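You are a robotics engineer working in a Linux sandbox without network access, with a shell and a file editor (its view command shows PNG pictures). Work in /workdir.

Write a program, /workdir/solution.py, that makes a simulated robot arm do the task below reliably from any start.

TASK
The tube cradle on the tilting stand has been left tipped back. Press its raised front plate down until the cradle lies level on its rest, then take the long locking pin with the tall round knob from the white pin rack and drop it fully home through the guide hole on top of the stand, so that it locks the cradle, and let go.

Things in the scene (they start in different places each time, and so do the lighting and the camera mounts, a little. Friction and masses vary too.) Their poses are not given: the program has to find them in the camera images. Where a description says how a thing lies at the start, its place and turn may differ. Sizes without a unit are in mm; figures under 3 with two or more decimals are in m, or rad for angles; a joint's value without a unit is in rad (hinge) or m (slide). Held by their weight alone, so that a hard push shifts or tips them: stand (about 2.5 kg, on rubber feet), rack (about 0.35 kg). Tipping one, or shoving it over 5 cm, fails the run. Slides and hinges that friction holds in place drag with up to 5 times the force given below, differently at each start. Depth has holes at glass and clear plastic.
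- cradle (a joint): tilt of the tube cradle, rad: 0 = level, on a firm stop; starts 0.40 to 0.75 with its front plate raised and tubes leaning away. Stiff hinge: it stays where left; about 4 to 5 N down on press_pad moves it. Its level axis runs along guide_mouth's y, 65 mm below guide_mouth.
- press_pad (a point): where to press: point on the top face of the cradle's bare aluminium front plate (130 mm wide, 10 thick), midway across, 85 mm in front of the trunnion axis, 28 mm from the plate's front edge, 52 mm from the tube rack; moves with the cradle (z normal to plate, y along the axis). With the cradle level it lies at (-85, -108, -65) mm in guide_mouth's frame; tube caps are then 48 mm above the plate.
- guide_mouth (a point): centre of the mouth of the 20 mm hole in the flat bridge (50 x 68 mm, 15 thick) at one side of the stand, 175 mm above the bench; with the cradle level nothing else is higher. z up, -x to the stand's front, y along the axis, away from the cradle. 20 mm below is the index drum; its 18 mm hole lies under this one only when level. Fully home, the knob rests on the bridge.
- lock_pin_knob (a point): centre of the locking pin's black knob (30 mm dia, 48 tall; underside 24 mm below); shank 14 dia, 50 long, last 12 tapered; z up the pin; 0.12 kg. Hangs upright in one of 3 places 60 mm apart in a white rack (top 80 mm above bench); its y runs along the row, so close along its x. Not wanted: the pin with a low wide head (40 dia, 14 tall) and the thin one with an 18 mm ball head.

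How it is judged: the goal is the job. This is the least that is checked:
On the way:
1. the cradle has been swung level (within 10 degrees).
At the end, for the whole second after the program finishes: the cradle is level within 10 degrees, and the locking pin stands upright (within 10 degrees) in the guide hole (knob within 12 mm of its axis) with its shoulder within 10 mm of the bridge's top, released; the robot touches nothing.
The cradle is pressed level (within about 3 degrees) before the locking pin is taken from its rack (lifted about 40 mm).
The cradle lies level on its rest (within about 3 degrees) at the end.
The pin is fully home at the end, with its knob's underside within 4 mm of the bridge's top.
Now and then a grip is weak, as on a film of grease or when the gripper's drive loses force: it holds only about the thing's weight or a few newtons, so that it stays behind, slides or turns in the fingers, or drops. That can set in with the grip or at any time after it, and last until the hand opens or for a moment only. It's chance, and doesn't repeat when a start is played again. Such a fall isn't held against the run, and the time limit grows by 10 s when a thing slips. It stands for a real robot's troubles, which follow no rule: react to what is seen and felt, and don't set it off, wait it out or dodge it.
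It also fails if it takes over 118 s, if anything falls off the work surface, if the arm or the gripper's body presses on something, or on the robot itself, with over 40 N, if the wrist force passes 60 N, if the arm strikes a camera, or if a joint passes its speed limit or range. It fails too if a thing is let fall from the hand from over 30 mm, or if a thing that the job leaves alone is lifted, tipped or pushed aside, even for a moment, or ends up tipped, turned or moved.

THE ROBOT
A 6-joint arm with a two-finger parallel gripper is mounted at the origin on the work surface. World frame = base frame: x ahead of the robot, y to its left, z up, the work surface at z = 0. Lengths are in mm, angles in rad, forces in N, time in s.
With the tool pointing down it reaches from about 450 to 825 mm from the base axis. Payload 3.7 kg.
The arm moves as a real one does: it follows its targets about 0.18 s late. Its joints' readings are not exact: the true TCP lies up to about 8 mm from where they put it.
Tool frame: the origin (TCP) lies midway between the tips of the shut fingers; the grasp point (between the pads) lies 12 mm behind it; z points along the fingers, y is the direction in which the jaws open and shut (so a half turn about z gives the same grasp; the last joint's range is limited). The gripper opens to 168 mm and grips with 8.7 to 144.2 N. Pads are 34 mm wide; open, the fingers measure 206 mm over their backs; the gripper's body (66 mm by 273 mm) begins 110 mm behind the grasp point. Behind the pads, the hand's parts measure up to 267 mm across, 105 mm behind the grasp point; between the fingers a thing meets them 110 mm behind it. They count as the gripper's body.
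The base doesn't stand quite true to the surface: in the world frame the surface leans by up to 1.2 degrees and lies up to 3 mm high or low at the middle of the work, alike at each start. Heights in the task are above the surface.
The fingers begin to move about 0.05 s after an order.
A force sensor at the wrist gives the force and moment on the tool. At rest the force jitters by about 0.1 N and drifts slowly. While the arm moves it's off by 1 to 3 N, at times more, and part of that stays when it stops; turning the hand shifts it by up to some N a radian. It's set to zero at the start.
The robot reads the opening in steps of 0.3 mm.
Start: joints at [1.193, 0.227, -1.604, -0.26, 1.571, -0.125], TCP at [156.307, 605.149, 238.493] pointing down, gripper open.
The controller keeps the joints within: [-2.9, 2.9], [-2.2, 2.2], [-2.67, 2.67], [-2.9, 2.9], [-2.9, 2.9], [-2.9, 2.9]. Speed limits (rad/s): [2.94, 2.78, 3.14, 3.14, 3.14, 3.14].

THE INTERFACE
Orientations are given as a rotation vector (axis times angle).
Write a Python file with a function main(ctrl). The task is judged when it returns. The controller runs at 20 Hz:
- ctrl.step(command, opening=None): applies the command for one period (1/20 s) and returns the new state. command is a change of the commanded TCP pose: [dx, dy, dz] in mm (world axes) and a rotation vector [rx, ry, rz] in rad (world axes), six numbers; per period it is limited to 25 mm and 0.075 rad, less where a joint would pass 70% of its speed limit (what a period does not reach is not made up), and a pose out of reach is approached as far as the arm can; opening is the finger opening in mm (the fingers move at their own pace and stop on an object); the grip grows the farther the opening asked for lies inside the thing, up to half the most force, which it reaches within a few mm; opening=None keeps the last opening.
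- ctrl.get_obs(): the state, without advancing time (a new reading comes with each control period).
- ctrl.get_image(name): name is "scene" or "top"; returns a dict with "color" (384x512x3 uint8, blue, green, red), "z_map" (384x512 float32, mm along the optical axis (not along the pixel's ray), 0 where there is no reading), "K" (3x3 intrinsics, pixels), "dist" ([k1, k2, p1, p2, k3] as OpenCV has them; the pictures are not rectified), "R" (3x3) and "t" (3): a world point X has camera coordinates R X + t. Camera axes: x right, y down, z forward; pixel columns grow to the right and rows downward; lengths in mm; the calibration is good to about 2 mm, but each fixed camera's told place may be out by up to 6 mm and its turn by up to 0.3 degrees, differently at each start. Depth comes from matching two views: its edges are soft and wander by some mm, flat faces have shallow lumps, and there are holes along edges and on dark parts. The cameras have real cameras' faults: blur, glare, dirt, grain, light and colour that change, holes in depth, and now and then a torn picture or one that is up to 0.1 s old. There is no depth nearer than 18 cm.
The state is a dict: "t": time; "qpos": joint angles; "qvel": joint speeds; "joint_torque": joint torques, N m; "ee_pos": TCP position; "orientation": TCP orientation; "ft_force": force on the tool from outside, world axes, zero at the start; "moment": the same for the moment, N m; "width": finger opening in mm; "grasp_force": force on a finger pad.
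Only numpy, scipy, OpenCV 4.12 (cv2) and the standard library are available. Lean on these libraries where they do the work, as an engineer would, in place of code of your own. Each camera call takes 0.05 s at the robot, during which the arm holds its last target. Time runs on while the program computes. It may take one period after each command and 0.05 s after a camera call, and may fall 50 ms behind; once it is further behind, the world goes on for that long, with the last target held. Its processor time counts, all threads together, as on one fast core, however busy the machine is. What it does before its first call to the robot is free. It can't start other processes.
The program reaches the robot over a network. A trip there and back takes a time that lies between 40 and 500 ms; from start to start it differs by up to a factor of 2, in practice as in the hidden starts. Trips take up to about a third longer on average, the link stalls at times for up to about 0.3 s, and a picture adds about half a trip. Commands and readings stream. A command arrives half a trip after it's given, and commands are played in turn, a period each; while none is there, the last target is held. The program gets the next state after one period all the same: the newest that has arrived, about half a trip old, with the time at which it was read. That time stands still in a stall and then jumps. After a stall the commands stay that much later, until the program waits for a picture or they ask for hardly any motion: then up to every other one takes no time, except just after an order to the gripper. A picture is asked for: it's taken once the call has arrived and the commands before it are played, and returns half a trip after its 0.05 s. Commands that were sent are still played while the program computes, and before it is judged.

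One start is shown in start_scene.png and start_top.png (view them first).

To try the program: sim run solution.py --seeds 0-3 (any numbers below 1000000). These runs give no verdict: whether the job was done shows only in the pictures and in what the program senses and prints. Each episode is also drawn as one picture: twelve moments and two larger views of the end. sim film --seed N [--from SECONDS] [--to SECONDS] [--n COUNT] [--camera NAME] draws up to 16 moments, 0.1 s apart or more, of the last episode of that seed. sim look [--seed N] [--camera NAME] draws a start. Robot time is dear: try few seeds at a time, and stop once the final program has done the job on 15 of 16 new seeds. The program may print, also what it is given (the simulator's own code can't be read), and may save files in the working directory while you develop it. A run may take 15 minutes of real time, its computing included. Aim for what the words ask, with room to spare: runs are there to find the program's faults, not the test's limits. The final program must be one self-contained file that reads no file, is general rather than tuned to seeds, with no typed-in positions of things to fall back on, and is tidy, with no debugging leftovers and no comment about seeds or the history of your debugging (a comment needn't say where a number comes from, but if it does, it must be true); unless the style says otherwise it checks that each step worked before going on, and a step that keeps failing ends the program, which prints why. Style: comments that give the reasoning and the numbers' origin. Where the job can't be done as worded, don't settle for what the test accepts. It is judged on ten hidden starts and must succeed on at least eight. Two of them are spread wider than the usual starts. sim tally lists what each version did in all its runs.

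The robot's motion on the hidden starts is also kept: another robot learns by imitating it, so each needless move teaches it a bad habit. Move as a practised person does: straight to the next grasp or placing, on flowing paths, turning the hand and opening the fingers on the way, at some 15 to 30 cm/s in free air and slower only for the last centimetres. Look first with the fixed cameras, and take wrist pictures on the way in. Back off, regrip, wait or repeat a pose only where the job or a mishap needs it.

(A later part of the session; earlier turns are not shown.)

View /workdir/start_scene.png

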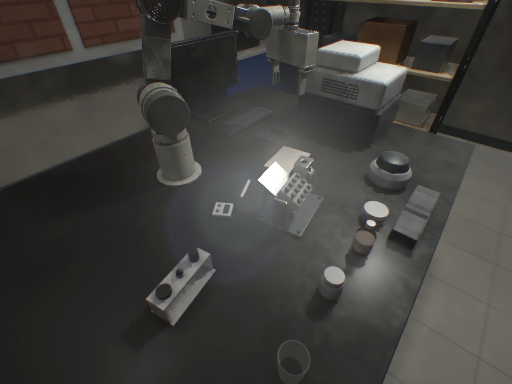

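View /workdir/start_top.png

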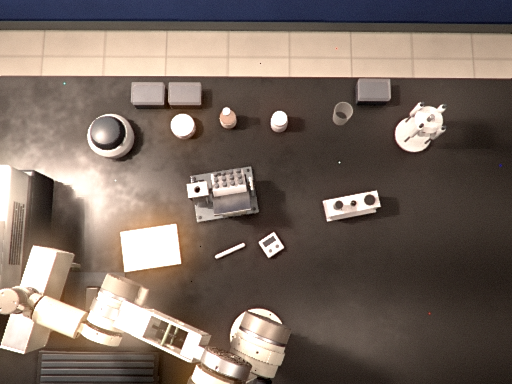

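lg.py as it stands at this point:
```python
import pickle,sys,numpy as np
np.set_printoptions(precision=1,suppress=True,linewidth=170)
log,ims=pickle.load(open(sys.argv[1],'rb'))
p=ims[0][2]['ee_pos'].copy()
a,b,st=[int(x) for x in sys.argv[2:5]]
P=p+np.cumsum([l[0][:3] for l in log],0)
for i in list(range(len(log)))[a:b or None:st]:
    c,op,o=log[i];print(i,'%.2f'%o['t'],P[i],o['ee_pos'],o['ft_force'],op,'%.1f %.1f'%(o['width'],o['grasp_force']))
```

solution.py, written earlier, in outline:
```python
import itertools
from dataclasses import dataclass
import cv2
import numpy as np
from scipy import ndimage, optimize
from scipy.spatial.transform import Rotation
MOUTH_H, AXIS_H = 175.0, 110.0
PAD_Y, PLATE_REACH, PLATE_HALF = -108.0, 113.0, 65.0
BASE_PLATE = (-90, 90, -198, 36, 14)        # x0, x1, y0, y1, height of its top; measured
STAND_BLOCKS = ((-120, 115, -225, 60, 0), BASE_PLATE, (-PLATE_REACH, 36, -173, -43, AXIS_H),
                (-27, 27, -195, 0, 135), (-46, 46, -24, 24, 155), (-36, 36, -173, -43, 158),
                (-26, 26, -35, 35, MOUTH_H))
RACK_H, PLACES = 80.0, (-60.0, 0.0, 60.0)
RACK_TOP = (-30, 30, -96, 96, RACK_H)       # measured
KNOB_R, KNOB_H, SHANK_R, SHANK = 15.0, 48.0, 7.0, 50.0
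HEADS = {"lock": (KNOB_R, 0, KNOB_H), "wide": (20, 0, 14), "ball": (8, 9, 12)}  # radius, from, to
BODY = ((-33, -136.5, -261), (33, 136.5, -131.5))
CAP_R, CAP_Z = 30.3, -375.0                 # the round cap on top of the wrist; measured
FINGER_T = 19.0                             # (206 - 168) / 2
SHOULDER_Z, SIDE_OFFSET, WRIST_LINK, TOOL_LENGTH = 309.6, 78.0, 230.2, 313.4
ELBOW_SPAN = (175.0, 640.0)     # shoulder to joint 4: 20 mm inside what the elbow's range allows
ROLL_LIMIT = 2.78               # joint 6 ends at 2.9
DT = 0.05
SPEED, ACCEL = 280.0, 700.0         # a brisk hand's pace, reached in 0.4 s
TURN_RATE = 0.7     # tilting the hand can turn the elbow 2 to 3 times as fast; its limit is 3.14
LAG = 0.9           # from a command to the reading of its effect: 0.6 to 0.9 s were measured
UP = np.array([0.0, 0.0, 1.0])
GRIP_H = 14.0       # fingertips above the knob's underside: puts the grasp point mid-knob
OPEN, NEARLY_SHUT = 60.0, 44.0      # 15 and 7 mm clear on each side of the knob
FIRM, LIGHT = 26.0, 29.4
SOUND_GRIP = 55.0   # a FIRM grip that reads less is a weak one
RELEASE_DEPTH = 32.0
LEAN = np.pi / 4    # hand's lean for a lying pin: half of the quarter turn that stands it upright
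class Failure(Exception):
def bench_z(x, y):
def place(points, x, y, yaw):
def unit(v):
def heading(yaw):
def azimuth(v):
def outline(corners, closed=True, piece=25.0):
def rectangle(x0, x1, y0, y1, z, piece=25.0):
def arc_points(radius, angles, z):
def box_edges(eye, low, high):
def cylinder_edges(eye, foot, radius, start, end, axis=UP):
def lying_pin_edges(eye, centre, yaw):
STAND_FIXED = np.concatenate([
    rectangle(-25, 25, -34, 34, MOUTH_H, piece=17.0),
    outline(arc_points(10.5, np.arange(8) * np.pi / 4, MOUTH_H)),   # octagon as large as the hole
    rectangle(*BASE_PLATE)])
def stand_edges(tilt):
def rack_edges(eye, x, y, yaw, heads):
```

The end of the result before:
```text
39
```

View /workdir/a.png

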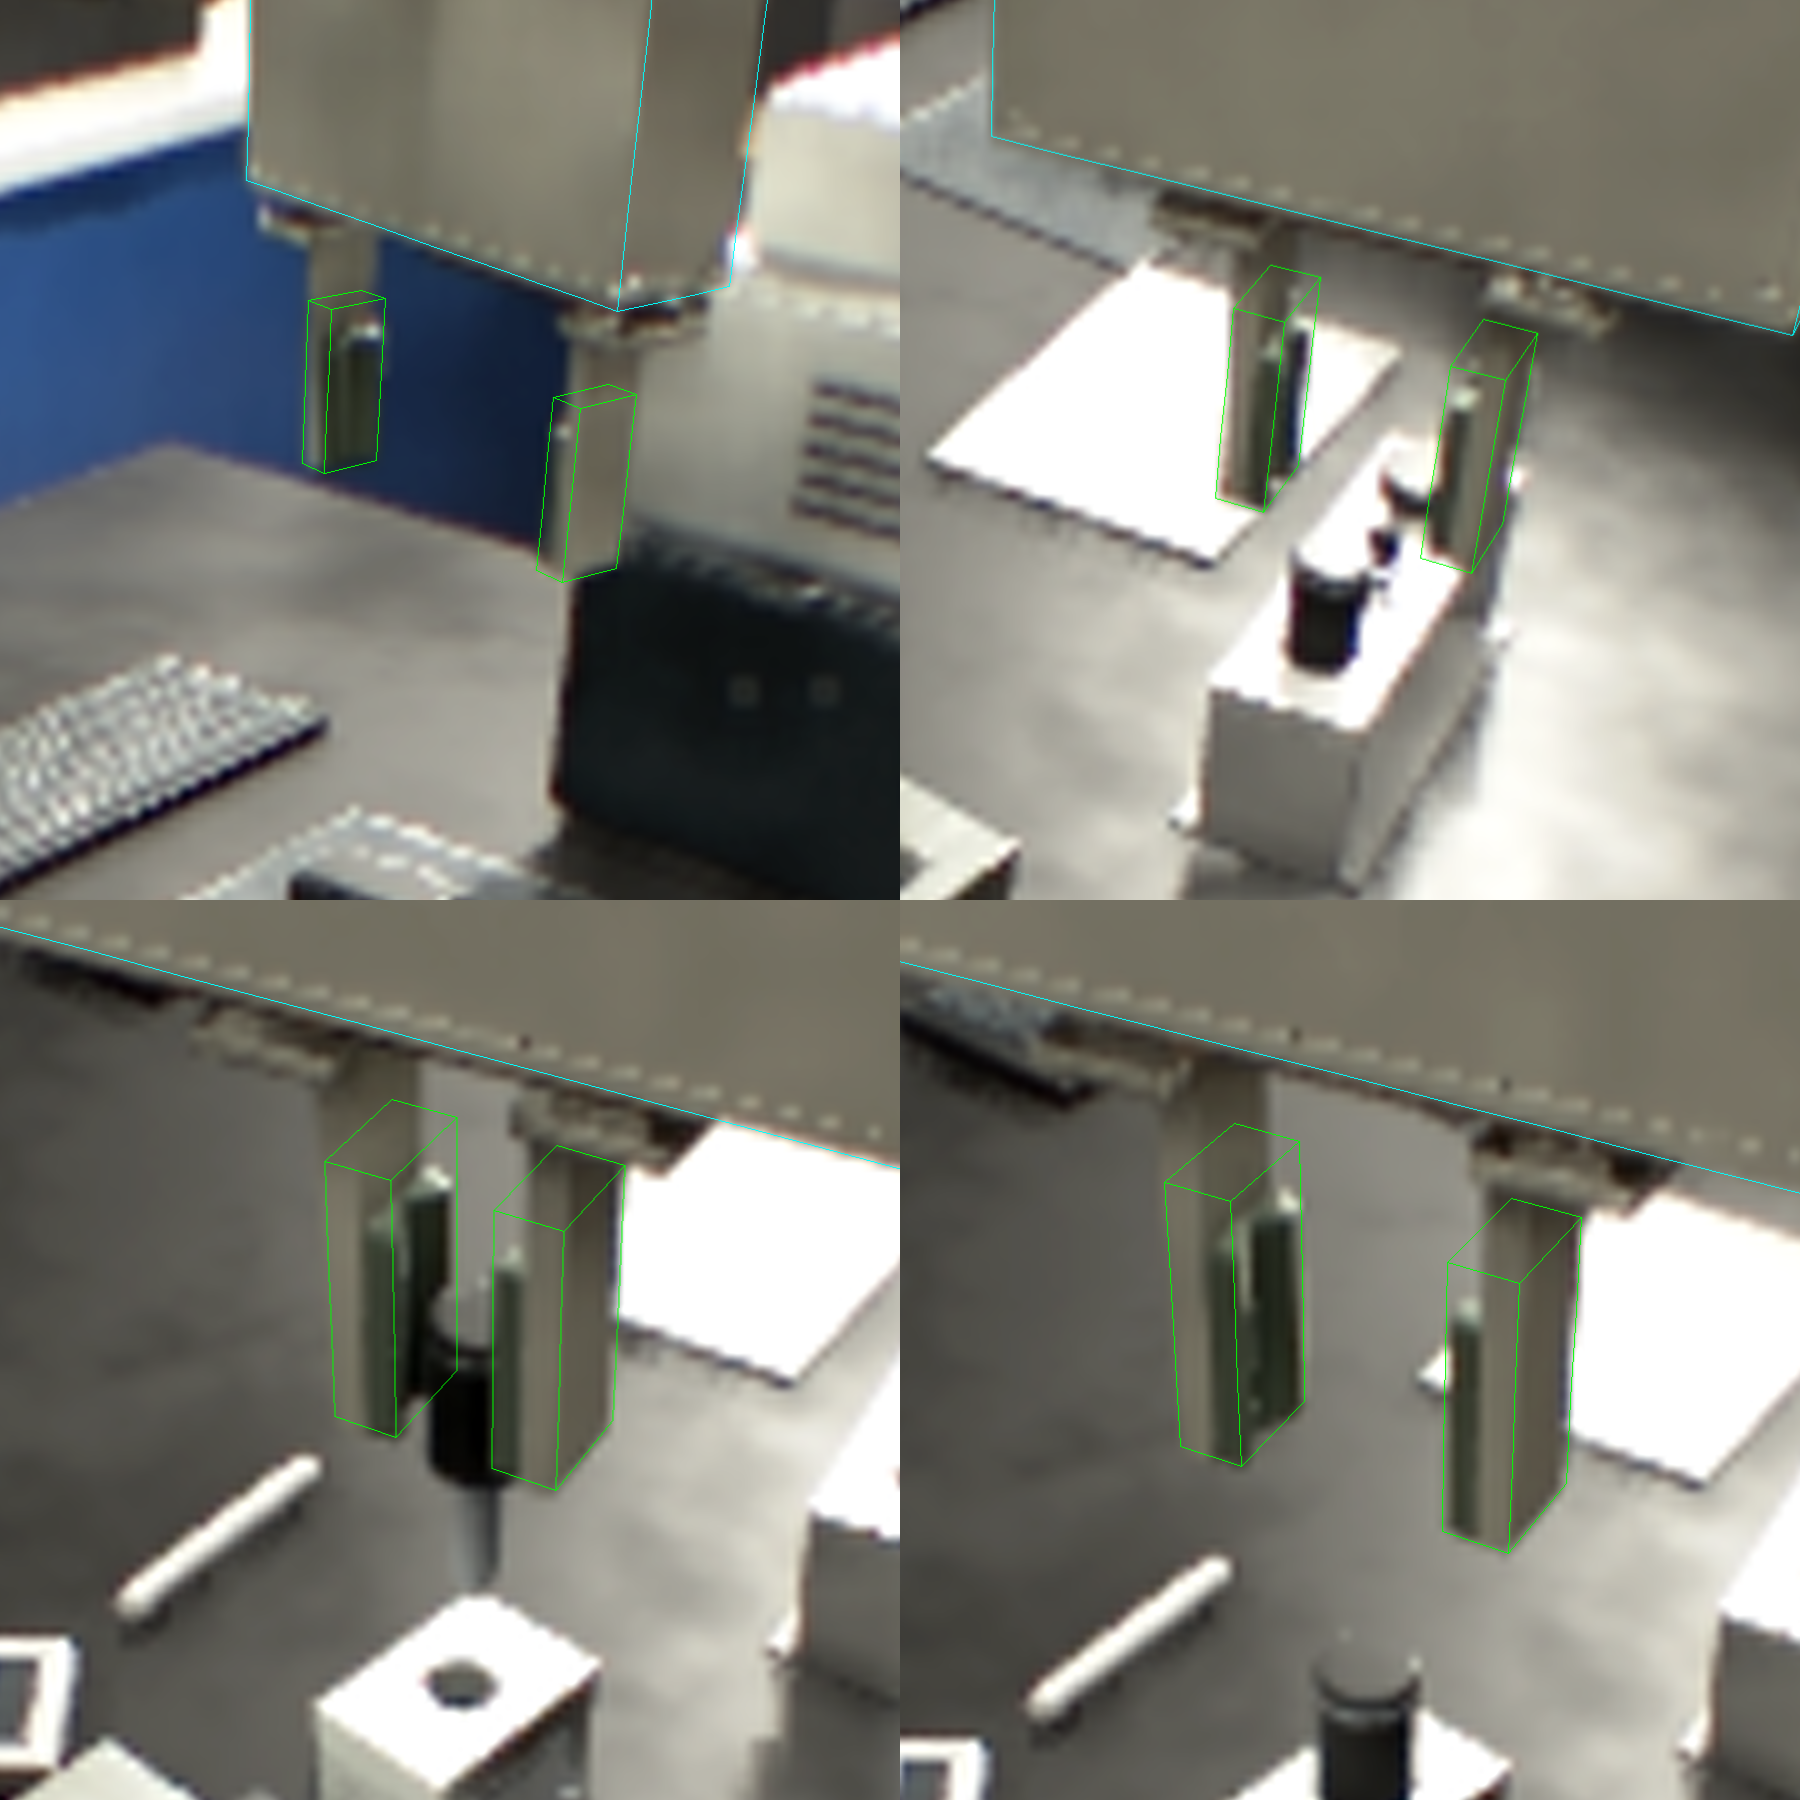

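```bash
cd /workdir && cat > dg3.py <<'E'
import pickle,sys,glob,numpy as np,cv2
import solution as S
from solution import *
np.set_printoptions(precision=1,suppress=True,linewidth=190,floatmode='fixed',sign=' ')
def fit(v,edges,e0,reach=8):
    axes=v.across(edges.mean((0,1)));e=e0
    for r,s in ((reach,1.0),(1.0,0.25)): _,e=v.best_shift(edges,e+shift_grid(r,s,axes))
    return e
def flat(v,p,e):
    ray=unit(p-v.eye);return (e-ray*e[2]/ray[2])[:2]
for f in sorted(glob.glob('data/run_*.pkl')):
    log,ims=pickle.load(open(f,'rb'))
    if [i[0] for i in ims[:6]]!=['scene','top']*3: print(f,'skip',[i[0] for i in ims]);continue
    V=[View(im,st) for n,im,st,k in ims[:6]]
    views=[V[1],V[0]];r=find_rack(views,height_map(views))
    if not r: continue
    rack,slot=r
    g=next((o['ee_pos'] for c,op,o in log[ims[3][3]:] if o['grasp_force']>30),None)
    if g is None: continue
    P=rack.points((0,slot,100));jaw=heading(rack.yaw)
    v=V[3];R=Rotation.from_rotvec(v.state['orientation']).as_matrix();tcp=v.state['ee_pos']
    et=v.hand_error();es=V[2].hand_error()
    if et is None or es is None: print(f,'none');continue
    body=box_edges(R.T@(v.eye-tcp),*BODY)@R.T+tcp;cap=outline(arc_points(CAP_R,np.arange(16)*np.pi/8,CAP_Z))@R.T+tcp
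    ec=fit(v,cap,et);eb=fit(v,body,et)
    T=lambda e:(P[0][:2]-flat(v,P[0],e)-g[:2])
    lat=V[2].across(P[1])[0];lat=lat*np.sign(lat@jaw)
    sc=lat@(P[1]-es-g)
    # rack displacement
    d=[]
    for a,b,xy in ((V[1],V[5],rack.xy[0]),(V[0],V[4],rack.xy[1])):
        ps=[polish(lambda p:w.edge_score(place(rectangle(*RACK_TOP),p[0],p[1],p[2]/100))[0],[*xy,rack.yaw*100]) for w in (a,b)]
        q=[place((0,slot,80),p[0],p[1],p[2]/100) for p in ps];d.append((q[1]-q[0])@jaw)
    print(f[9:21],g[:2].round(),'yaw%5.2f c%.2f'%(rack.yaw,lat@jaw),'top',np.array([T(e)@lat[:2] for e in (et,ec,eb)]),'scene %5.1f'%sc,'moved',np.array(d),'et',et[:2],'ec',ec[:2],'hole',np.array(V[5].hand_error() if V[5].hand_error() is not None else [0,0])[:2],'lat es %.1f'%(lat@es))
E
python3 dg3.py
```

```text
data/run_218012_2776.pkl skip ['top', 'scene', 'top', 'scene']
data/run_218016_2774.pkl skip ['top', 'scene', 'top', 'scene']
data/run_218017_2771.pkl skip ['top', 'scene', 'top', 'scene']
data/run_218153_4964.pkl skip ['top', 'scene', 'top', 'scene', 'top', 'scene', 'top', 'scene', 'top', 'scene', 'top', 'scene', 'top', 'scene', 'top', 'scene']
data/run_218154_4967.pkl skip ['top', 'scene', 'top', 'scene', 'top', 'scene', 'top', 'scene', 'top', 'scene', 'top', 'scene', 'top', 'scene', 'top', 'scene']
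data/run_218156_4969.pkl skip ['top', 'scene', 'top', 'scene', 'top', 'scene', 'top', 'scene', 'top', 'scene', 'top', 'scene', 'top', 'scene', 'top', 'scene']
data/run_218158_4966.pkl skip ['top', 'scene', 'top', 'scene', 'top', 'scene', 'top', 'scene', 'top', 'scene', 'top', 'scene', 'top', 'scene', 'top', 'scene']
data/run_218792_10455.pkl skip ['top', 'scene', 'top', 'scene']
data/run_218807_10457.pkl skip ['top', 'scene', 'top', 'scene', 'top', 'scene', 'top', 'scene']
data/run_218808_10453.pkl skip ['top', 'scene', 'top', 'scene', 'top', 'scene', 'top', 'scene']
data/run_218808_10456.pkl skip ['top', 'scene', 'top', 'scene', 'top', 'scene', 'top', 'scene']
data/run_219062_13893.pkl skip ['top', 'scene', 'top', 'scene', 'top', 'scene', 'top', 'scene']
data/run_219068_13884.pkl skip ['top', 'scene', 'top', 'scene', 'top', 'scene', 'top', 'scene']
data/run_219089_13891.pkl skip ['top', 'scene', 'top', 'scene', 'top', 'scene', 'top', 'scene']
data/run_219091_13886.pkl skip ['top', 'scene', 'top', 'scene', 'top', 'scene', 'top', 'scene']
data/run_219159_15136.pkl skip ['top', 'scene', 'top', 'scene', 'top', 'scene', 'top', 'scene']
data/run_219162_15139.pkl skip ['top', 'scene', 'top', 'scene', 'top', 'scene', 'top', 'scene']
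data/run_219190_15398.pkl skip ['top', 'scene', 'top', 'scene', 'top', 'scene', 'top', 'scene']
data/run_219207_15402.pkl skip ['top', 'scene', 'top', 'scene', 'top', 'scene', 'top', 'scene']
data/run_219426_21665.pkl skip ['top', 'scene', 'top', 'scene', 'top', 'scene']
data/run_219429_21667.pkl skip ['top', 'scene', 'top', 'scene', 'top', 'scene']
data/run_219437_21672.pkl skip ['top', 'scene', 'top', 'scene', 'top', 'scene']
data/run_219445_21673.pkl skip ['top', 'scene', 'top', 'scene', 'top', 'scene']
data/run_220006_25594.pkl skip ['scene', 'top', 'scene', 'top', 'scene', 'scene', 'top', 'scene', 'top']
data/run_220016_25600.pkl skip ['scene', 'top', 'scene', 'top', 'scene', 'scene', 'top']
data/run_220048_25592.pkl skip ['scene', 'top', 'scene', 'top', 'scene', 'scene', 'top', 'scene', 'top', 'scene']
data/run_220062_25596.pkl skip ['scene', 'top', 'scene', 'top', 'scene', 'scene', 'top', 'scene', 'top']
data/run_220119_29669.pkl skip ['scene', 'top', 'scene', 'top', 'scene', 'scene', 'top', 'scene', 'top', 'scene']
220166_30805 [ 622.0  204.0] yaw 0.18 c0.98 top [-0.7  0.2 -2.1] scene   0.8 moved [-0.2  0.6] et [ 0.4 -0.7] ec [-0.6 -0.4] hole [-1.6 -3.7] lat es 7.2
220188_30804 [ 498.0 -237.0] yaw-0.08 c0.51 top [ 0.1  0.1  0.3] scene  -0.6 moved [-0.2 -0.8] et [ 1.7  4.2] ec [ 1.9  4.1] hole [-1.1  7.2] lat es 1.6
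220775_1515. [ 498.0 -237.0] yaw-0.08 c0.51 top [ 0.1  0.1  0.3] scene  -0.6 moved [-0.2 -0.7] et [ 1.7  4.2] ec [ 1.9  4.1] hole [-0.8  7.5] lat es 1.6
220777_1517. [ 622.0  205.0] yaw 0.18 c0.98 top [-0.8  0.1 -2.0] scene   1.1 moved [-0.2  0.7] et [ 0.4 -0.7] ec [-0.6 -0.4] hole [-1.7 -4.1] lat es 6.8
data/run_220821_3187.pkl skip ['scene', 'top', 'scene', 'top', 'scene', 'scene', 'top', 'scene', 'top']
data/run_220857_3183.pkl skip ['scene', 'top', 'scene', 'top', 'scene', 'scene', 'top', 'scene', 'top', 'scene', 'top', 'scene']
data/run_220858_3184.pkl skip ['scene', 'top', 'scene', 'top', 'scene', 'scene', 'top', 'scene', 'top', 'scene', 'top', 'scene']
data/run_221214_17632.pkl skip ['scene', 'top', 'scene', 'top', 'scene', 'scene', 'scene', 'top', 'scene', 'top']
data/run_221252_17629.pkl skip ['scene', 'top', 'scene', 'top', 'scene', 'scene', 'scene', 'top', 'scene', 'top', 'scene', 'top', 'scene']
data/run_221258_17628.pkl skip ['scene', 'top', 'scene', 'top', 'scene', 'scene', 'scene', 'top', 'scene', 'top', 'scene', 'top', 'scene']
221626_5750. [ 535.0  195.0] yaw 0.22 c0.96 top [ 1.1  0.0  3.0] scene  -3.4 moved [ 6.2  5.3] et [-0.5  8.6] ec [ 0.5  8.7] hole [ 5.0  5.6] lat es 4.0
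```

```bash
cd /workdir && python3 - <<'E'
s=open('dg3.py').read()
a=s.index("    if [i[0]");b=s.index("    views=[")
s=s[:a]+'''    tops=[i for i in ims if i[0]=='top'];scs=[i for i in ims if i[0]=='scene']
    if len(tops)<3 or tops[1][2]['width']<50 or tops[1][2]['ee_pos'][2]>190: print(f,'skip');continue
    ims=[scs[0],tops[0],scs[1],tops[1],scs[2],tops[2]]
    V=[View(im,st) for n,im,st,k in ims]
'''+s[b:]
open('dg3.py','w').write(s)
E
python3 dg3.py
```

```text
data/run_218012_2776.pkl skip
data/run_218016_2774.pkl skip
data/run_218017_2771.pkl skip
data/run_218153_4964.pkl skip
data/run_218154_4967.pkl skip
data/run_218156_4969.pkl skip
data/run_218158_4966.pkl skip
data/run_218792_10455.pkl skip
218807_10457 [ 606.0  314.0] yaw-0.05 c0.93 top [-0.5 -0.0 -0.2] scene   1.2 moved [ 0.1 -1.0] et [-4.0 14.9] ec [-4.8 15.8] hole [-3.0 13.4] lat es 1.2
218808_10453 [ 667.0 -226.0] yaw 0.11 c0.83 top [ 1.0  0.6  1.5] scene  -1.4 moved [-0.7 -0.7] et [ 7.8  3.6] ec [ 8.3  3.6] hole [ 5.9  6.7] lat es 2.5
218808_10456 [571.0 -40.0] yaw-0.22 c0.64 top [-0.6 -1.5  4.9] scene   0.5 moved [ 1.9  1.7] et [ 11.0   3.5] ec [ 9.2  7.5] hole [ 5.9  5.7] lat es 2.0
219062_13893 [ 680.0  149.0] yaw-0.23 c0.85 top [-0.5 -1.3  0.6] scene   0.5 moved [ 0.5  2.1] et [ 1.9  2.7] ec [ 2.2  4.1] hole [ 3.2  2.8] lat es 1.7
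219068_13884 [571.0 -40.0] yaw-0.22 c0.64 top [-0.8 -0.6  5.2] scene   0.5 moved [ 2.1  2.6] et [ 11.4   3.4] ec [ 7.6  8.4] hole [ 6.1  6.0] lat es 2.0
219089_13891 [ 634.0 -273.0] yaw-0.16 c0.47 top [ 0.6  0.9  0.8] scene  -1.2 moved [-0.6 -0.6] et [-2.2  0.7] ec [-2.3  0.5] hole [-3.6  4.0] lat es 3.2
219091_13886 [ 523.0  100.0] yaw-0.17 c0.74 top [-1.7 -0.6 -1.0] scene   1.1 moved [ 2.0  1.8] et [ 4.0 -0.6] ec [ 0.1  3.5] hole [ 3.7 -2.2] lat es 0.8
219159_15136 [ 592.0 -164.0] yaw-0.09 c0.69 top [-1.5 -1.2 -1.3] scene   1.4 moved [ 1.9  0.4] et [ 3.1  1.9] ec [ 3.0  1.7] hole [-2.5  2.0] lat es 4.5
219162_15139 [ 539.0  260.0] yaw 0.16 c0.97 top [ 0.4  0.2 -0.9] scene  -0.8 moved [ 2.7  2.7] et [-0.9  4.0] ec [-1.3  5.2] hole [ 0.6  2.4] lat es 2.1
219190_15398 [ 641.0 -224.0] yaw-0.07 c0.65 top [ 0.7  0.8  0.3] scene  -0.6 moved [ 0.1 -0.3] et [ 4.4 -1.4] ec [ 4.5 -1.7] hole [ 3.6 -0.1] lat es 7.2
219207_15402 [ 500.0  311.0] yaw 0.21 c0.97 top [-0.5 -0.9 -0.4] scene   0.3 moved [ 1.4  2.6] et [ 8.1  6.1] ec [ 7.6  7.8] hole [ 7.9  5.6] lat es -1.5
219426_21665 [ 486.0 -116.0] yaw 0.17 c0.79 top [ 0.6  1.2 -0.1] scene  -0.2 moved [ 0.1 -0.0] et [ 1.6  1.1] ec [ 1.6  0.3] hole [-0.2  2.9] lat es 6.4
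219429_21667 [ 510.0 -193.0] yaw-0.18 c0.45 top [-0.7  0.5 -1.2] scene   0.5 moved [ 0.8  0.4] et [-3.8  2.9] ec [-4.1  1.6] hole [-10.4   2.1] lat es -1.2
219437_21672 [ 535.0  242.0] yaw-0.25 c0.74 top [-0.2 -1.1  1.7] scene   0.8 moved [ 3.2  3.4] et [ 7.0  7.2] ec [ 7.4  8.2] hole [ 2.6  5.5] lat es -0.8
219445_21673 [ 501.0  236.0] yaw-0.20 c0.77 top [-0.9 -1.8  0.1] scene   0.6 moved [ 2.1  0.0] et [ 3.3  6.7] ec [ 3.7  7.7] hole [ 1.8  4.8] lat es 2.4
220006_25594 [ 510.0 -192.0] yaw-0.18 c0.45 top [-0.1  0.4 -0.9] scene  -0.1 moved [-0.1  0.4] et [-3.6  1.4] ec [-4.1  1.1] hole [-6.7  4.5] lat es -0.8
220016_25600 [ 536.0  242.0] yaw-0.25 c0.74 top [-0.5 -1.4  0.6] scene   0.7 moved [ 2.8  3.0] et [ 6.7  7.0] ec [ 7.1  8.0] hole [ 2.8  6.6] lat es -1.2
220048_25592 [ 486.0 -116.0] yaw 0.17 c0.79 top [ 0.1  1.8  0.1] scene  -0.4 moved [ 0.1 -0.2] et [ 2.2  1.4] ec [ 0.7  0.3] hole [-0.1  4.6] lat es 6.4
220062_25596 [ 502.0  236.0] yaw-0.20 c0.77 top [-0.6 -1.6  0.0] scene   0.9 moved [ 2.2  0.6] et [ 3.1  7.0] ec [ 3.8  7.7] hole [ 1.4  7.0] lat es 2.0
220119_29669 [ 577.0   27.0] yaw 0.11 c0.90 top [-1.0 -1.6 -1.2] scene   1.8 moved [-2.1  0.4] et [-0.2  9.7] ec [-0.4 11.2] hole [ 0.3  9.7] lat es 0.5
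220166_30805 [ 622.0  204.0] yaw 0.18 c0.98 top [-0.7  0.2 -2.1] scene   0.8 moved [-0.2  0.6] et [ 0.4 -0.7] ec [-0.6 -0.4] hole [-1.6 -3.7] lat es 7.2
220188_30804 [ 498.0 -237.0] yaw-0.08 c0.51 top [ 0.1  0.1  0.3] scene  -0.6 moved [-0.2 -0.8] et [ 1.7  4.2] ec [ 1.9  4.1] hole [-1.1  7.2] lat es 1.6
220775_1515. [ 498.0 -237.0] yaw-0.08 c0.51 top [ 0.1  0.1  0.3] scene  -0.6 moved [-0.2 -0.7] et [ 1.7  4.2] ec [ 1.9  4.1] hole [-0.8  7.5] lat es 1.6
220777_1517. [ 622.0  205.0] yaw 0.18 c0.98 top [-0.8  0.1 -2.0] scene   1.1 moved [-0.2  0.7] et [ 0.4 -0.7] ec [-0.6 -0.4] hole [-1.7 -4.1] lat es 6.8
220821_3187. [ 576.0   26.0] yaw 0.11 c0.90 top [-1.1 -1.0 -1.2] scene   2.2 moved [ 0.2  0.3] et [  0.2  10.1] ec [-0.4 10.8] hole [-6.2  9.2] lat es 0.5
220857_3183. [ 536.0  242.0] yaw-0.25 c0.74 top [-0.4 -1.4  0.8] scene   0.7 moved [ 3.0  3.2] et [ 6.4  7.3] ec [ 7.0  8.1] hole [ 1.8  5.9] lat es -1.2
220858_3184. [ 501.0  235.0] yaw-0.20 c0.77 top [-0.5 -1.5  0.2] scene   0.6 moved [ 2.2  0.5] et [ 3.1  7.0] ec [ 3.8  7.7] hole [ 0.9  5.7] lat es 2.4
221214_17632 [ 495.0  331.0] yaw 0.08 c0.92 top [-0.4  0.3  0.2] scene   0.0 moved [ 0.5 -0.2] et [-1.5 14.6] ec [-2.7 15.5] hole [-4.5 11.8] lat es -1.9
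221252_17629 [ 615.0 -246.0] yaw-0.20 c0.54 top [ 0.4  0.9  0.2] scene  -1.5 moved [ 0.1  0.2] et [-1.9  1.4] ec [-2.6  1.5] hole [-7.9  1.2] lat es 7.2
221258_17628 [ 612.0    1.0] yaw-0.16 c0.78 top [ 0.1  1.5  0.1] scene  -1.2 moved [ 1.9  1.3] et [ 11.1   4.9] ec [ 7.7  8.3] hole [ 6.5  5.6] lat es -0.3
221626_5750. [ 535.0  195.0] yaw 0.22 c0.96 top [ 1.1  0.0  3.0] scene  -3.4 moved [ 6.2  5.3] et [-0.5  8.6] ec [ 0.5  8.7] hole [ 5.0  5.6] lat es 4.0
```

```bash
cd /workdir && cat > dg4.py <<'E'
import pickle,sys,numpy as np,cv2
from solution import *
np.set_printoptions(precision=1,suppress=True,linewidth=170)
rows=[]
for f in sys.argv[1:]:
    log,ims=pickle.load(open('data/run_%s.pkl'%f,'rb'))
    tops=[i for i in ims if i[0]=='top'];scs=[i for i in ims if i[0]=='scene']
    views=[View(*tops[0][1:3]),View(*scs[0][1:3])];rack,slot=find_rack(views,height_map(views))
    out=[]
    for (n,im0,st,k),c in ((scs[0],1),(scs[1],1),(tops[0],0)):
        v=View(im0,st)
        im=cv2.undistort(im0['color'],np.array(im0['K']),np.array(im0['dist']))
        Z=10;im=cv2.resize(im,None,fx=Z,fy=Z,interpolation=cv2.INTER_CUBIC)
        def draw(E,c):
            for a,b in (v.project(E)+.5)*Z: cv2.line(im,tuple(a.astype(int)),tuple(b.astype(int)),c,1)
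        R=Rotation.from_rotvec(v.state['orientation']).as_matrix();tcp=v.state['ee_pos'];e=v.hand_error();w=st['width']/2
        eye=R.T@(v.eye-tcp)
        for lo,hi in (((-17,w,-80),(17,w+19,0)),((-17,-w-19,-80),(17,-w,0))): draw(box_edges(eye,lo,hi)@R.T+tcp+e,(0,255,0))
        draw(outline([tcp+e,tcp+e-UP*65],False),(255,0,255))
        draw(place(rectangle(*RACK_TOP),*rack.xy[c],rack.yaw),(255,255,0))
        foot=rack.points((0,slot,80))[c]
        draw(cylinder_edges(v.eye,foot,15,0,48),(0,0,255))
        out.append(cv2.getRectSubPix(im,(620,620),tuple(map(float,v.project(foot+[0,0,40 if c else 0])*Z))))
    rows.append(np.hstack(out))
cv2.imwrite('a.png',np.vstack(rows))
E
python3 dg4.py 221626_5750 220857_3183 219162_15139; python3 lg.py data/run_221626_5750.pkl 208 216 1
```

View /workdir/a.png

```text
208 13.46 [535.2 194.9  91. ] [535.  195.1 100.6] [-0.2 -0.4 -0.5] 26.0 46.4 0.0
209 13.52 [535.2 194.9  91. ] [534.4 194.9  95.5] [-0.8 -0.4 -1.1] 26.0 44.5 0.1
210 13.57 [535.2 194.9  91. ] [534.1 194.9  92.6] [ 0.1 -0.2 -1.6] 26.0 44.2 0.0
211 13.61 [535.2 194.9  91. ] [534.1 194.9  91.4] [-0.3 -0.5 -0.8] 26.0 44.2 0.1
212 13.66 [535.2 194.9  91. ] [534.4 194.9  91.1] [-3.7 -0.9  2.3] 26.0 40.5 1.8
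213 13.72 [535.2 194.9  91. ] [534.9 195.   91.4] [-0.8 -0.3  0.8] 26.0 33.2 0.6
214 13.77 [535.2 194.9  91. ] [535.2 195.1  91.6] [ 0.2 -0.1 -0.7] 26.0 29.2 69.7
215 13.80 [535.2 194.9  91.9] [535.3 195.1  91.7] [ 0.1 -0.2 -0.8] None 28.9 71.4
```

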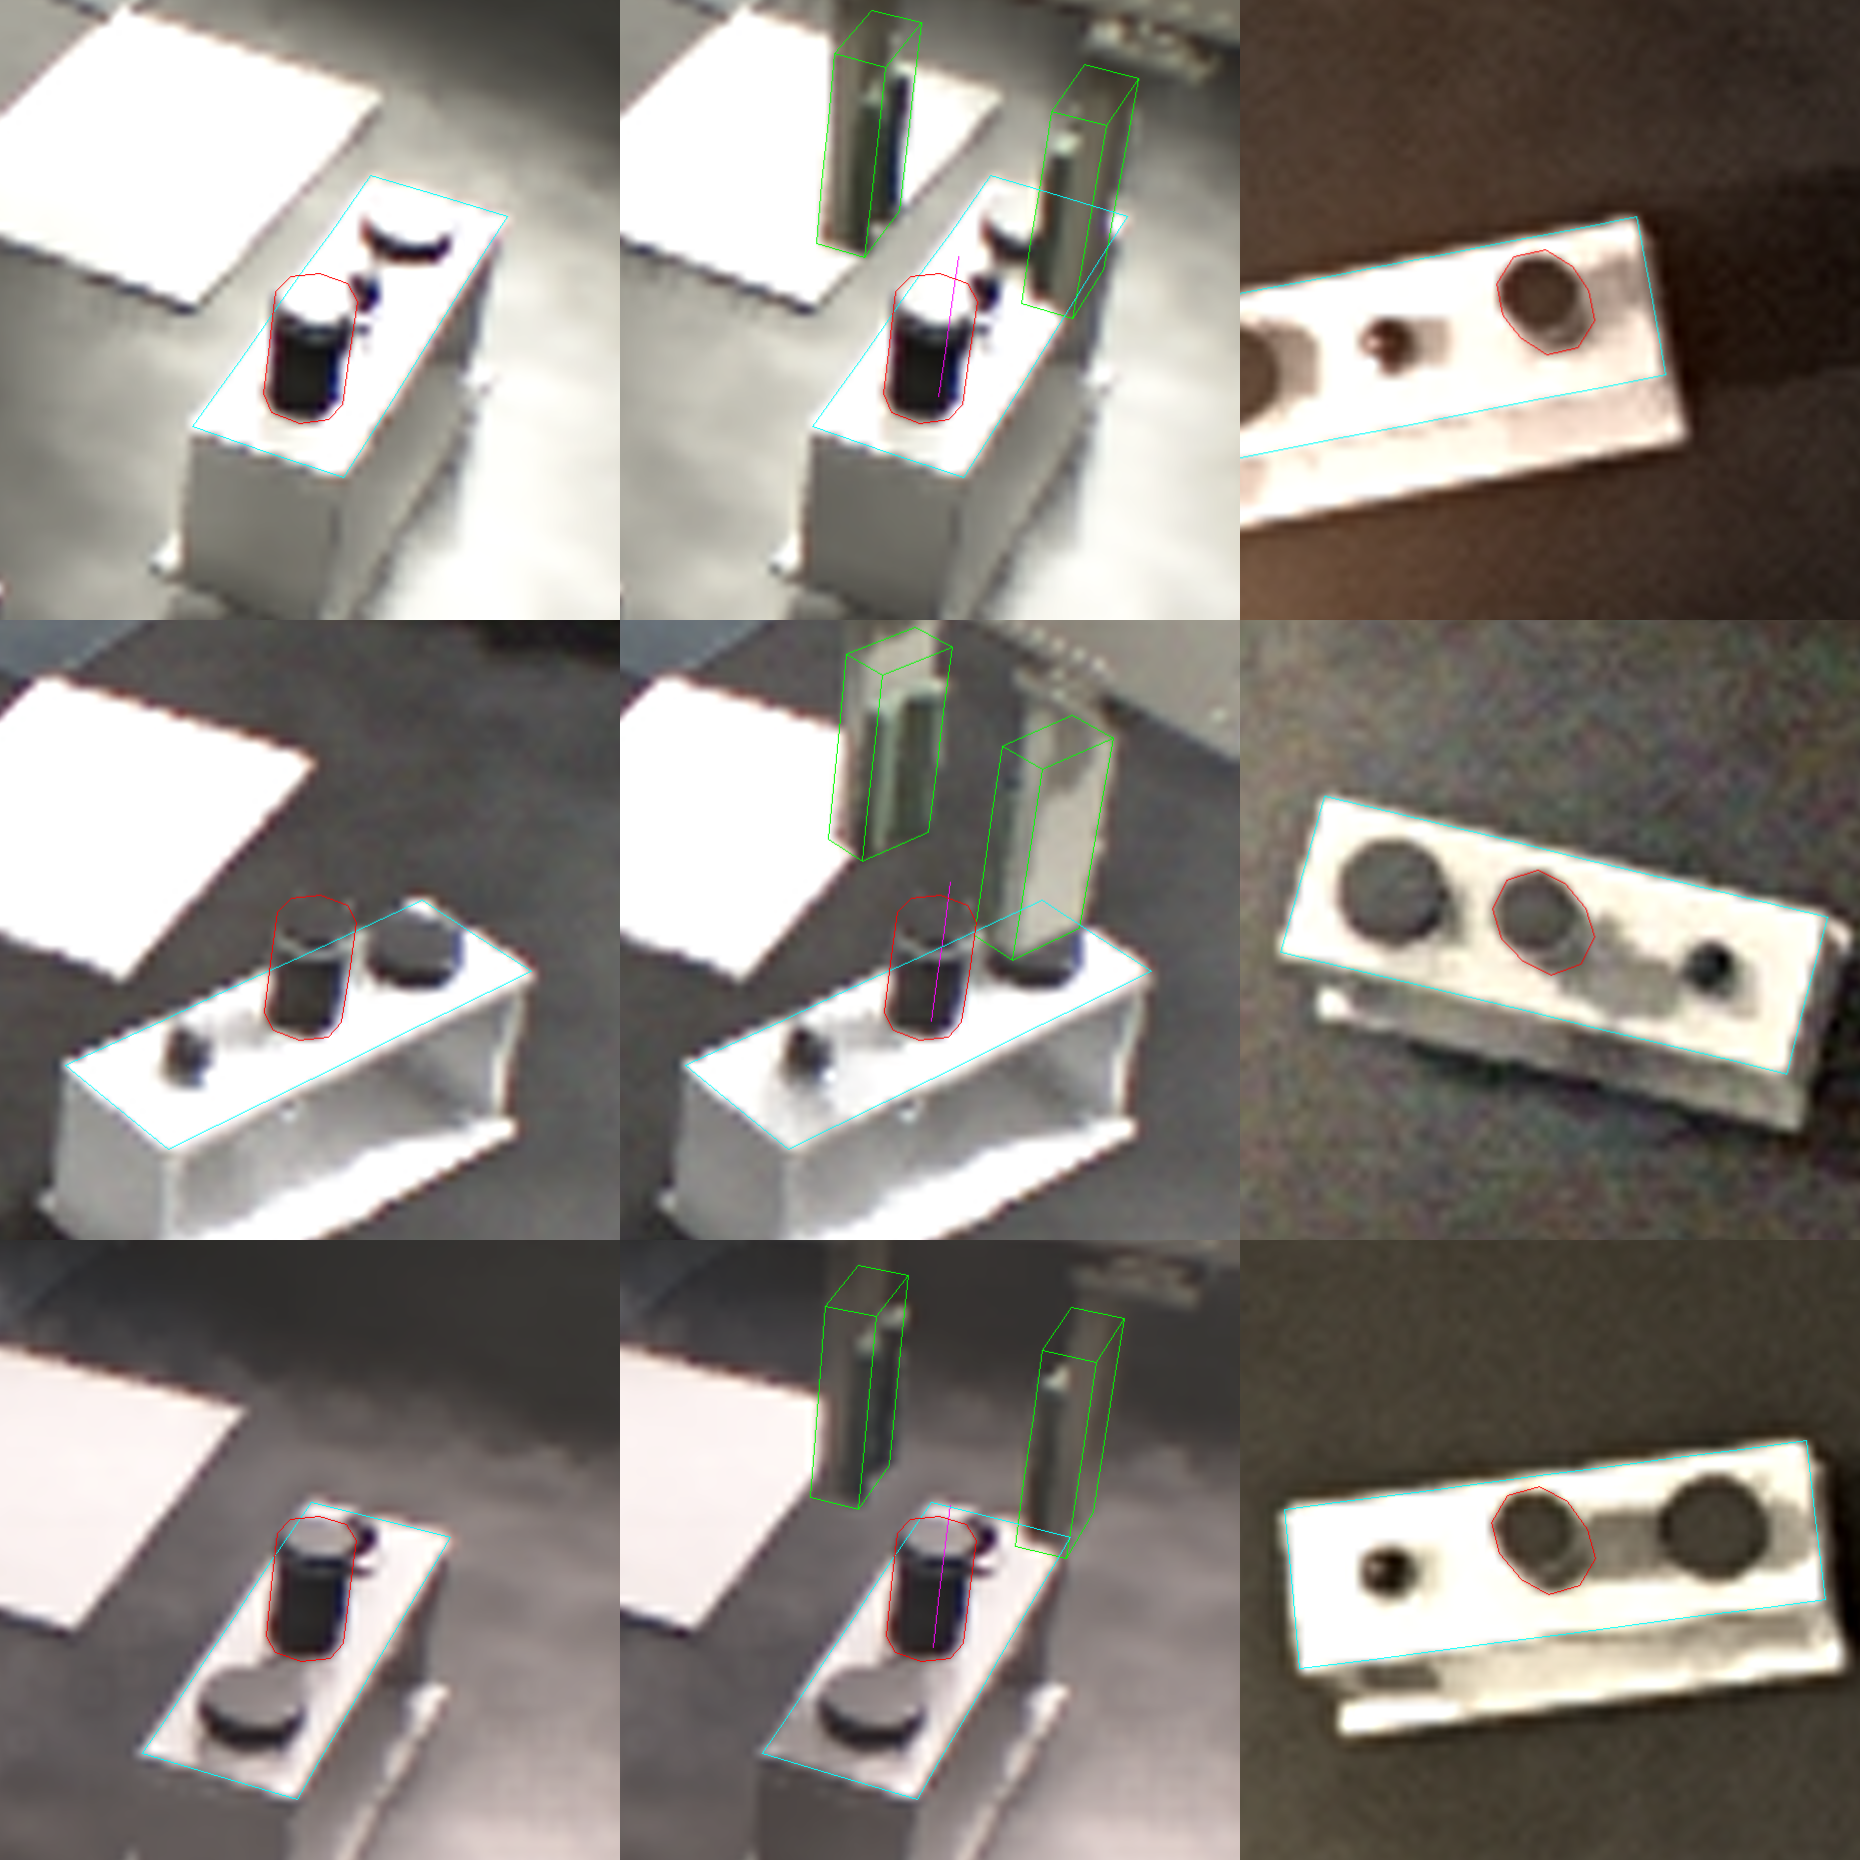

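```bash
cd /workdir && cat > dg5.py <<'E'
import pickle,sys,glob,numpy as np,cv2
from solution import *
np.set_printoptions(precision=1,suppress=True,linewidth=190,floatmode='fixed',sign=' ')
def fingers(v,e,L=55):
    R=Rotation.from_rotvec(v.state['orientation']).as_matrix();tcp=v.state['ee_pos'];w=v.state['width']/2
    eye=R.T@(v.eye-tcp)
    E=np.concatenate([box_edges(eye,lo,hi) for lo,hi in (((-17,w,-L),(17,w+19,0)),((-17,-w-19,-L),(17,-w,0)))])
    E=E[(E[:,:,2].mean(1)>-L+1)]
    E=E@R.T+tcp+e
    lat=v.across(tcp)[0];lat=lat*np.sign(lat[0]+lat[1]);ts=np.arange(-6,6.01,.25)
    sc=v.edge_score(E,ts[:,None]*lat);return ts[sc.argmax()]
rows=[]
for f in sorted(glob.glob('data/run_*.pkl')):
    log,ims=pickle.load(open(f,'rb'))
    tops=[i for i in ims if i[0]=='top'];scs=[i for i in ims if i[0]=='scene']
    if len(tops)<3 or tops[1][2]['width']<50 or tops[1][2]['ee_pos'][2]>190: continue
    ims=[scs[0],tops[0],scs[1],tops[1],scs[2],tops[2]]
    V=[View(im,st) for n,im,st,k in ims]
    views=[V[1],V[0]];r=find_rack(views,height_map(views))
    if not r: continue
    rack,slot=r
    L=[o for c,op,o in log[ims[3][3]:]]
    k=next((i for i,o in enumerate(L) if o['grasp_force']>30),None)
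    if k is None: continue
    g=L[k]['ee_pos']
    P=rack.points((0,slot,100));jaw=heading(rack.yaw)
    et=V[3].hand_error();es=V[2].hand_error()
    ray=unit(P[0]-V[3].eye);top=P[0]-(et-ray*et[2]/ray[2])-g;top[2]=0
    lat=V[2].across(P[1])[0];lat=lat*np.sign(lat@jaw)
    sc=lat@(P[1]-es-g)
    d=[]
    for a,b,xy in ((V[1],V[5],rack.xy[0]),(V[0],V[4],rack.xy[1])):
        ps=[polish(lambda p:w.edge_score(place(rectangle(*RACK_TOP),p[0],p[1],p[2]/100))[0],[*xy,rack.yaw*100]) for w in (a,b)]
        q=[place((0,slot,80),p[0],p[1],p[2]/100) for p in ps];d.append(q[1]-q[0])
    d=np.mean(d,0)
    fr=[fingers(V[2],es,l) for l in (55,100)];e4=V[4].hand_error()
    print(f[9:21],g[:2].round(),'yaw%5.2f c%.2f'%(rack.yaw,lat@jaw),'top %4.1f scene %4.1f'%(top@lat,sc),'fing',np.array(fr),'sc+f %4.1f'%(sc-fr[0]),'moved jaw %4.1f lat %4.1f'%(d@jaw,d@lat),'holefing',fingers(V[4],e4) if e4 is not None else None, ' '.join('%.0f:%.1f'%(o['width'],o['ft_force']@jaw) for o in L[k-4:k+1]))
E
python3 dg5.py
```

```text
218807_10457 [ 606.0  314.0] yaw-0.05 c0.93 top -0.5 scene  1.2 fing [ 2.2  2.5] sc+f -1.0 moved jaw -0.4 lat -0.3 holefing 0.0 44:0.3 44:0.1 40:0.4 33:-1.4 29:0.7
218808_10453 [ 667.0 -226.0] yaw 0.11 c0.83 top  1.0 scene -1.4 fing [-3.5 -1.2] sc+f  2.1 moved jaw -0.7 lat -0.7 holefing 3.0 44:-0.1 43:-0.3 40:-0.2 33:-0.6 29:-0.3
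218808_10456 [571.0 -40.0] yaw-0.22 c0.64 top -0.6 scene  0.5 fing [ 0.5  0.8] sc+f -0.0 moved jaw  1.8 lat  1.3 holefing 4.5 44:-0.1 44:-0.7 43:-0.0 33:-0.4 29:-0.2
219062_13893 [ 680.0  149.0] yaw-0.23 c0.85 top -0.5 scene  0.5 fing [ 1.2  1.0] sc+f -0.7 moved jaw  1.3 lat  0.7 holefing -0.75 44:-0.7 44:0.6 41:0.6 31:-0.4 29:0.4
219068_13884 [571.0 -40.0] yaw-0.22 c0.64 top -0.8 scene  0.5 fing [ 0.8 -3.0] sc+f -0.2 moved jaw  2.3 lat  1.4 holefing 2.75 44:0.2 42:0.5 38:0.1 31:-2.1 29:0.3
219089_13891 [ 634.0 -273.0] yaw-0.16 c0.47 top  0.6 scene -1.2 fing [ 1.0 -6.0] sc+f -2.2 moved jaw -0.6 lat -0.7 holefing 0.5 44:0.0 43:0.2 38:0.4 32:0.3 29:0.3
219091_13886 [ 523.0  100.0] yaw-0.17 c0.74 top -1.7 scene  1.1 fing [ 0.8 -2.2] sc+f  0.4 moved jaw  1.9 lat  1.9 holefing -1.0 44:0.1 44:0.1 41:0.4 34:0.2 29:0.0
219159_15136 [ 592.0 -164.0] yaw-0.09 c0.69 top -1.5 scene  1.4 fing [-0.5 -0.5] sc+f  1.9 moved jaw  1.1 lat  0.9 holefing 3.0 44:-0.2 44:-0.8 39:-0.5 32:-0.2 29:-0.2
219162_15139 [ 539.0  260.0] yaw 0.16 c0.97 top  0.4 scene -0.8 fing [ 1.5  1.5] sc+f -2.3 moved jaw  2.7 lat  2.7 holefing -0.25 44:0.1 42:0.1 37:0.2 30:-0.2 29:-0.4
219190_15398 [ 641.0 -224.0] yaw-0.07 c0.65 top  0.7 scene -0.6 fing [-1.8 -1.8] sc+f  1.2 moved jaw -0.1 lat -0.8 holefing 2.0 44:0.4 43:0.3 39:0.4 33:0.5 29:0.6
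219207_15402 [ 500.0  311.0] yaw 0.21 c0.97 top -0.5 scene  0.3 fing [ 2.2  2.5] sc+f -1.9 moved jaw  2.0 lat  2.2 holefing 1.0 44:0.1 44:0.4 41:0.1 31:-1.6 29:-0.2
219426_21665 [ 486.0 -116.0] yaw 0.17 c0.79 top  0.6 scene -0.2 fing [-0.2 -0.2] sc+f  0.0 moved jaw  0.0 lat  0.1 holefing 2.25 44:-0.3 44:-0.1 43:-0.5 38:-0.5 29:-0.2
219429_21667 [ 510.0 -193.0] yaw-0.18 c0.45 top -0.7 scene  0.5 fing [-4.2 -6.0] sc+f  4.8 moved jaw  0.6 lat  0.1 holefing 1.75 43:-0.6 43:-0.4 38:0.0 31:0.4 29:-0.0
219437_21672 [ 535.0  242.0] yaw-0.25 c0.74 top -0.2 scene  0.8 fing [ 4.0  4.5] sc+f -3.2 moved jaw  3.3 lat  2.5 holefing 5.5 44:0.8 42:0.7 37:0.5 30:-0.9 29:0.6
219445_21673 [ 501.0  236.0] yaw-0.20 c0.77 top -0.9 scene  0.6 fing [ 2.2  2.2] sc+f -1.7 moved jaw  1.1 lat  0.9 holefing 1.75 44:-0.5 43:-0.8 36:-2.2 30:0.2 29:-0.6
220006_25594 [ 510.0 -192.0] yaw-0.18 c0.45 top -0.1 scene -0.1 fing [-5.2 -6.0] sc+f  5.1 moved jaw  0.2 lat -1.7 holefing -1.25 44:-0.4 44:-0.2 41:-0.1 34:0.3 29:-0.2
220016_25600 [ 536.0  242.0] yaw-0.25 c0.74 top -0.5 scene  0.7 fing [ 2.2  2.0] sc+f -1.5 moved jaw  2.9 lat  1.8 holefing -0.5 44:0.3 43:-0.1 38:0.3 31:-2.5 29:0.2
220048_25592 [ 486.0 -116.0] yaw 0.17 c0.79 top  0.1 scene -0.4 fing [-0.5 -0.2] sc+f  0.1 moved jaw -0.0 lat -0.4 holefing -2.25 44:-0.2 44:-0.3 43:-0.2 38:-0.2 29:-0.1
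220062_25596 [ 502.0  236.0] yaw-0.20 c0.77 top -0.6 scene  0.9 fing [ 1.5  1.2] sc+f -0.6 moved jaw  1.4 lat  0.9 holefing 6.0 44:-0.7 42:-0.8 37:-0.9 30:0.5 29:-0.8
220119_29669 [ 577.0   27.0] yaw 0.11 c0.90 top -1.0 scene  1.8 fing [-0.8  3.5] sc+f  2.5 moved jaw -0.8 lat -1.0 holefing 2.0 43:0.0 43:0.0 39:0.0 30:-1.7 29:0.1
220166_30805 [ 622.0  204.0] yaw 0.18 c0.98 top -0.7 scene  0.8 fing [-0.8 -1.0] sc+f  1.6 moved jaw  0.2 lat  0.2 holefing 0.25 43:-0.1 42:-0.1 37:-0.4 30:0.4 29:-0.4
220188_30804 [ 498.0 -237.0] yaw-0.08 c0.51 top  0.1 scene -0.6 fing [-0.2  0.0] sc+f -0.4 moved jaw -0.5 lat -0.4 holefing 1.75 44:-0.2 44:-0.3 41:-0.2 33:0.0 29:0.2
220775_1515. [ 498.0 -237.0] yaw-0.08 c0.51 top  0.1 scene -0.6 fing [-0.2  0.0] sc+f -0.4 moved jaw -0.4 lat -0.2 holefing 1.75 44:0.1 40:0.0 33:0.0 31:-0.7 29:-0.3
220777_1517. [ 622.0  205.0] yaw 0.18 c0.98 top -0.8 scene  1.1 fing [ 0.0 -0.2] sc+f  1.1 moved jaw  0.3 lat  0.2 holefing 0.25 44:-0.1 39:0.3 33:0.2 30:0.9 29:0.1
220821_3187. [ 576.0   26.0] yaw 0.11 c0.90 top -1.1 scene  2.2 fing [ 0.0  2.2] sc+f  2.2 moved jaw  0.2 lat -0.0 holefing -0.75 44:-0.3 44:-0.2 42:0.1 37:0.1 29:0.1
220857_3183. [ 536.0  242.0] yaw-0.25 c0.74 top -0.4 scene  0.7 fing [ 2.8  2.5] sc+f -2.0 moved jaw  3.1 lat  2.1 holefing -0.5 44:1.0 43:0.7 39:0.6 32:-3.8 29:0.9
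220858_3184. [ 501.0  235.0] yaw-0.20 c0.77 top -0.5 scene  0.6 fing [ 0.8  0.8] sc+f -0.1 moved jaw  1.4 lat  1.0 holefing 6.0 44:-0.6 43:-0.8 36:-2.5 30:0.2 29:-0.6
221214_17632 [ 495.0  331.0] yaw 0.08 c0.92 top -0.4 scene  0.0 fing [ 0.8  2.0] sc+f -0.7 moved jaw  0.2 lat  0.1 holefing -1.25 44:-0.3 44:-0.6 42:-0.1 32:-0.5 29:0.1
221252_17629 [ 615.0 -246.0] yaw-0.20 c0.54 top  0.4 scene -1.5 fing [-0.8 -1.0] sc+f -0.8 moved jaw  0.2 lat  0.1 holefing -1.75 44:-0.4 44:-0.4 38:-0.1 31:0.2 29:-0.4
221258_17628 [ 612.0    1.0] yaw-0.16 c0.78 top  0.1 scene -1.2 fing [-0.2 -0.2] sc+f -0.9 moved jaw  1.6 lat  1.0 holefing -1.0 44:-0.5 44:-0.1 38:-0.2 30:0.3 29:-0.6
221626_5750. [ 535.0  195.0] yaw 0.22 c0.96 top  1.1 scene -3.4 fing [ 1.8  0.0] sc+f -5.2 moved jaw  5.7 lat  5.4 holefing -1.25 44:0.1 44:-0.4 41:-3.8 33:-0.8 29:0.2
```

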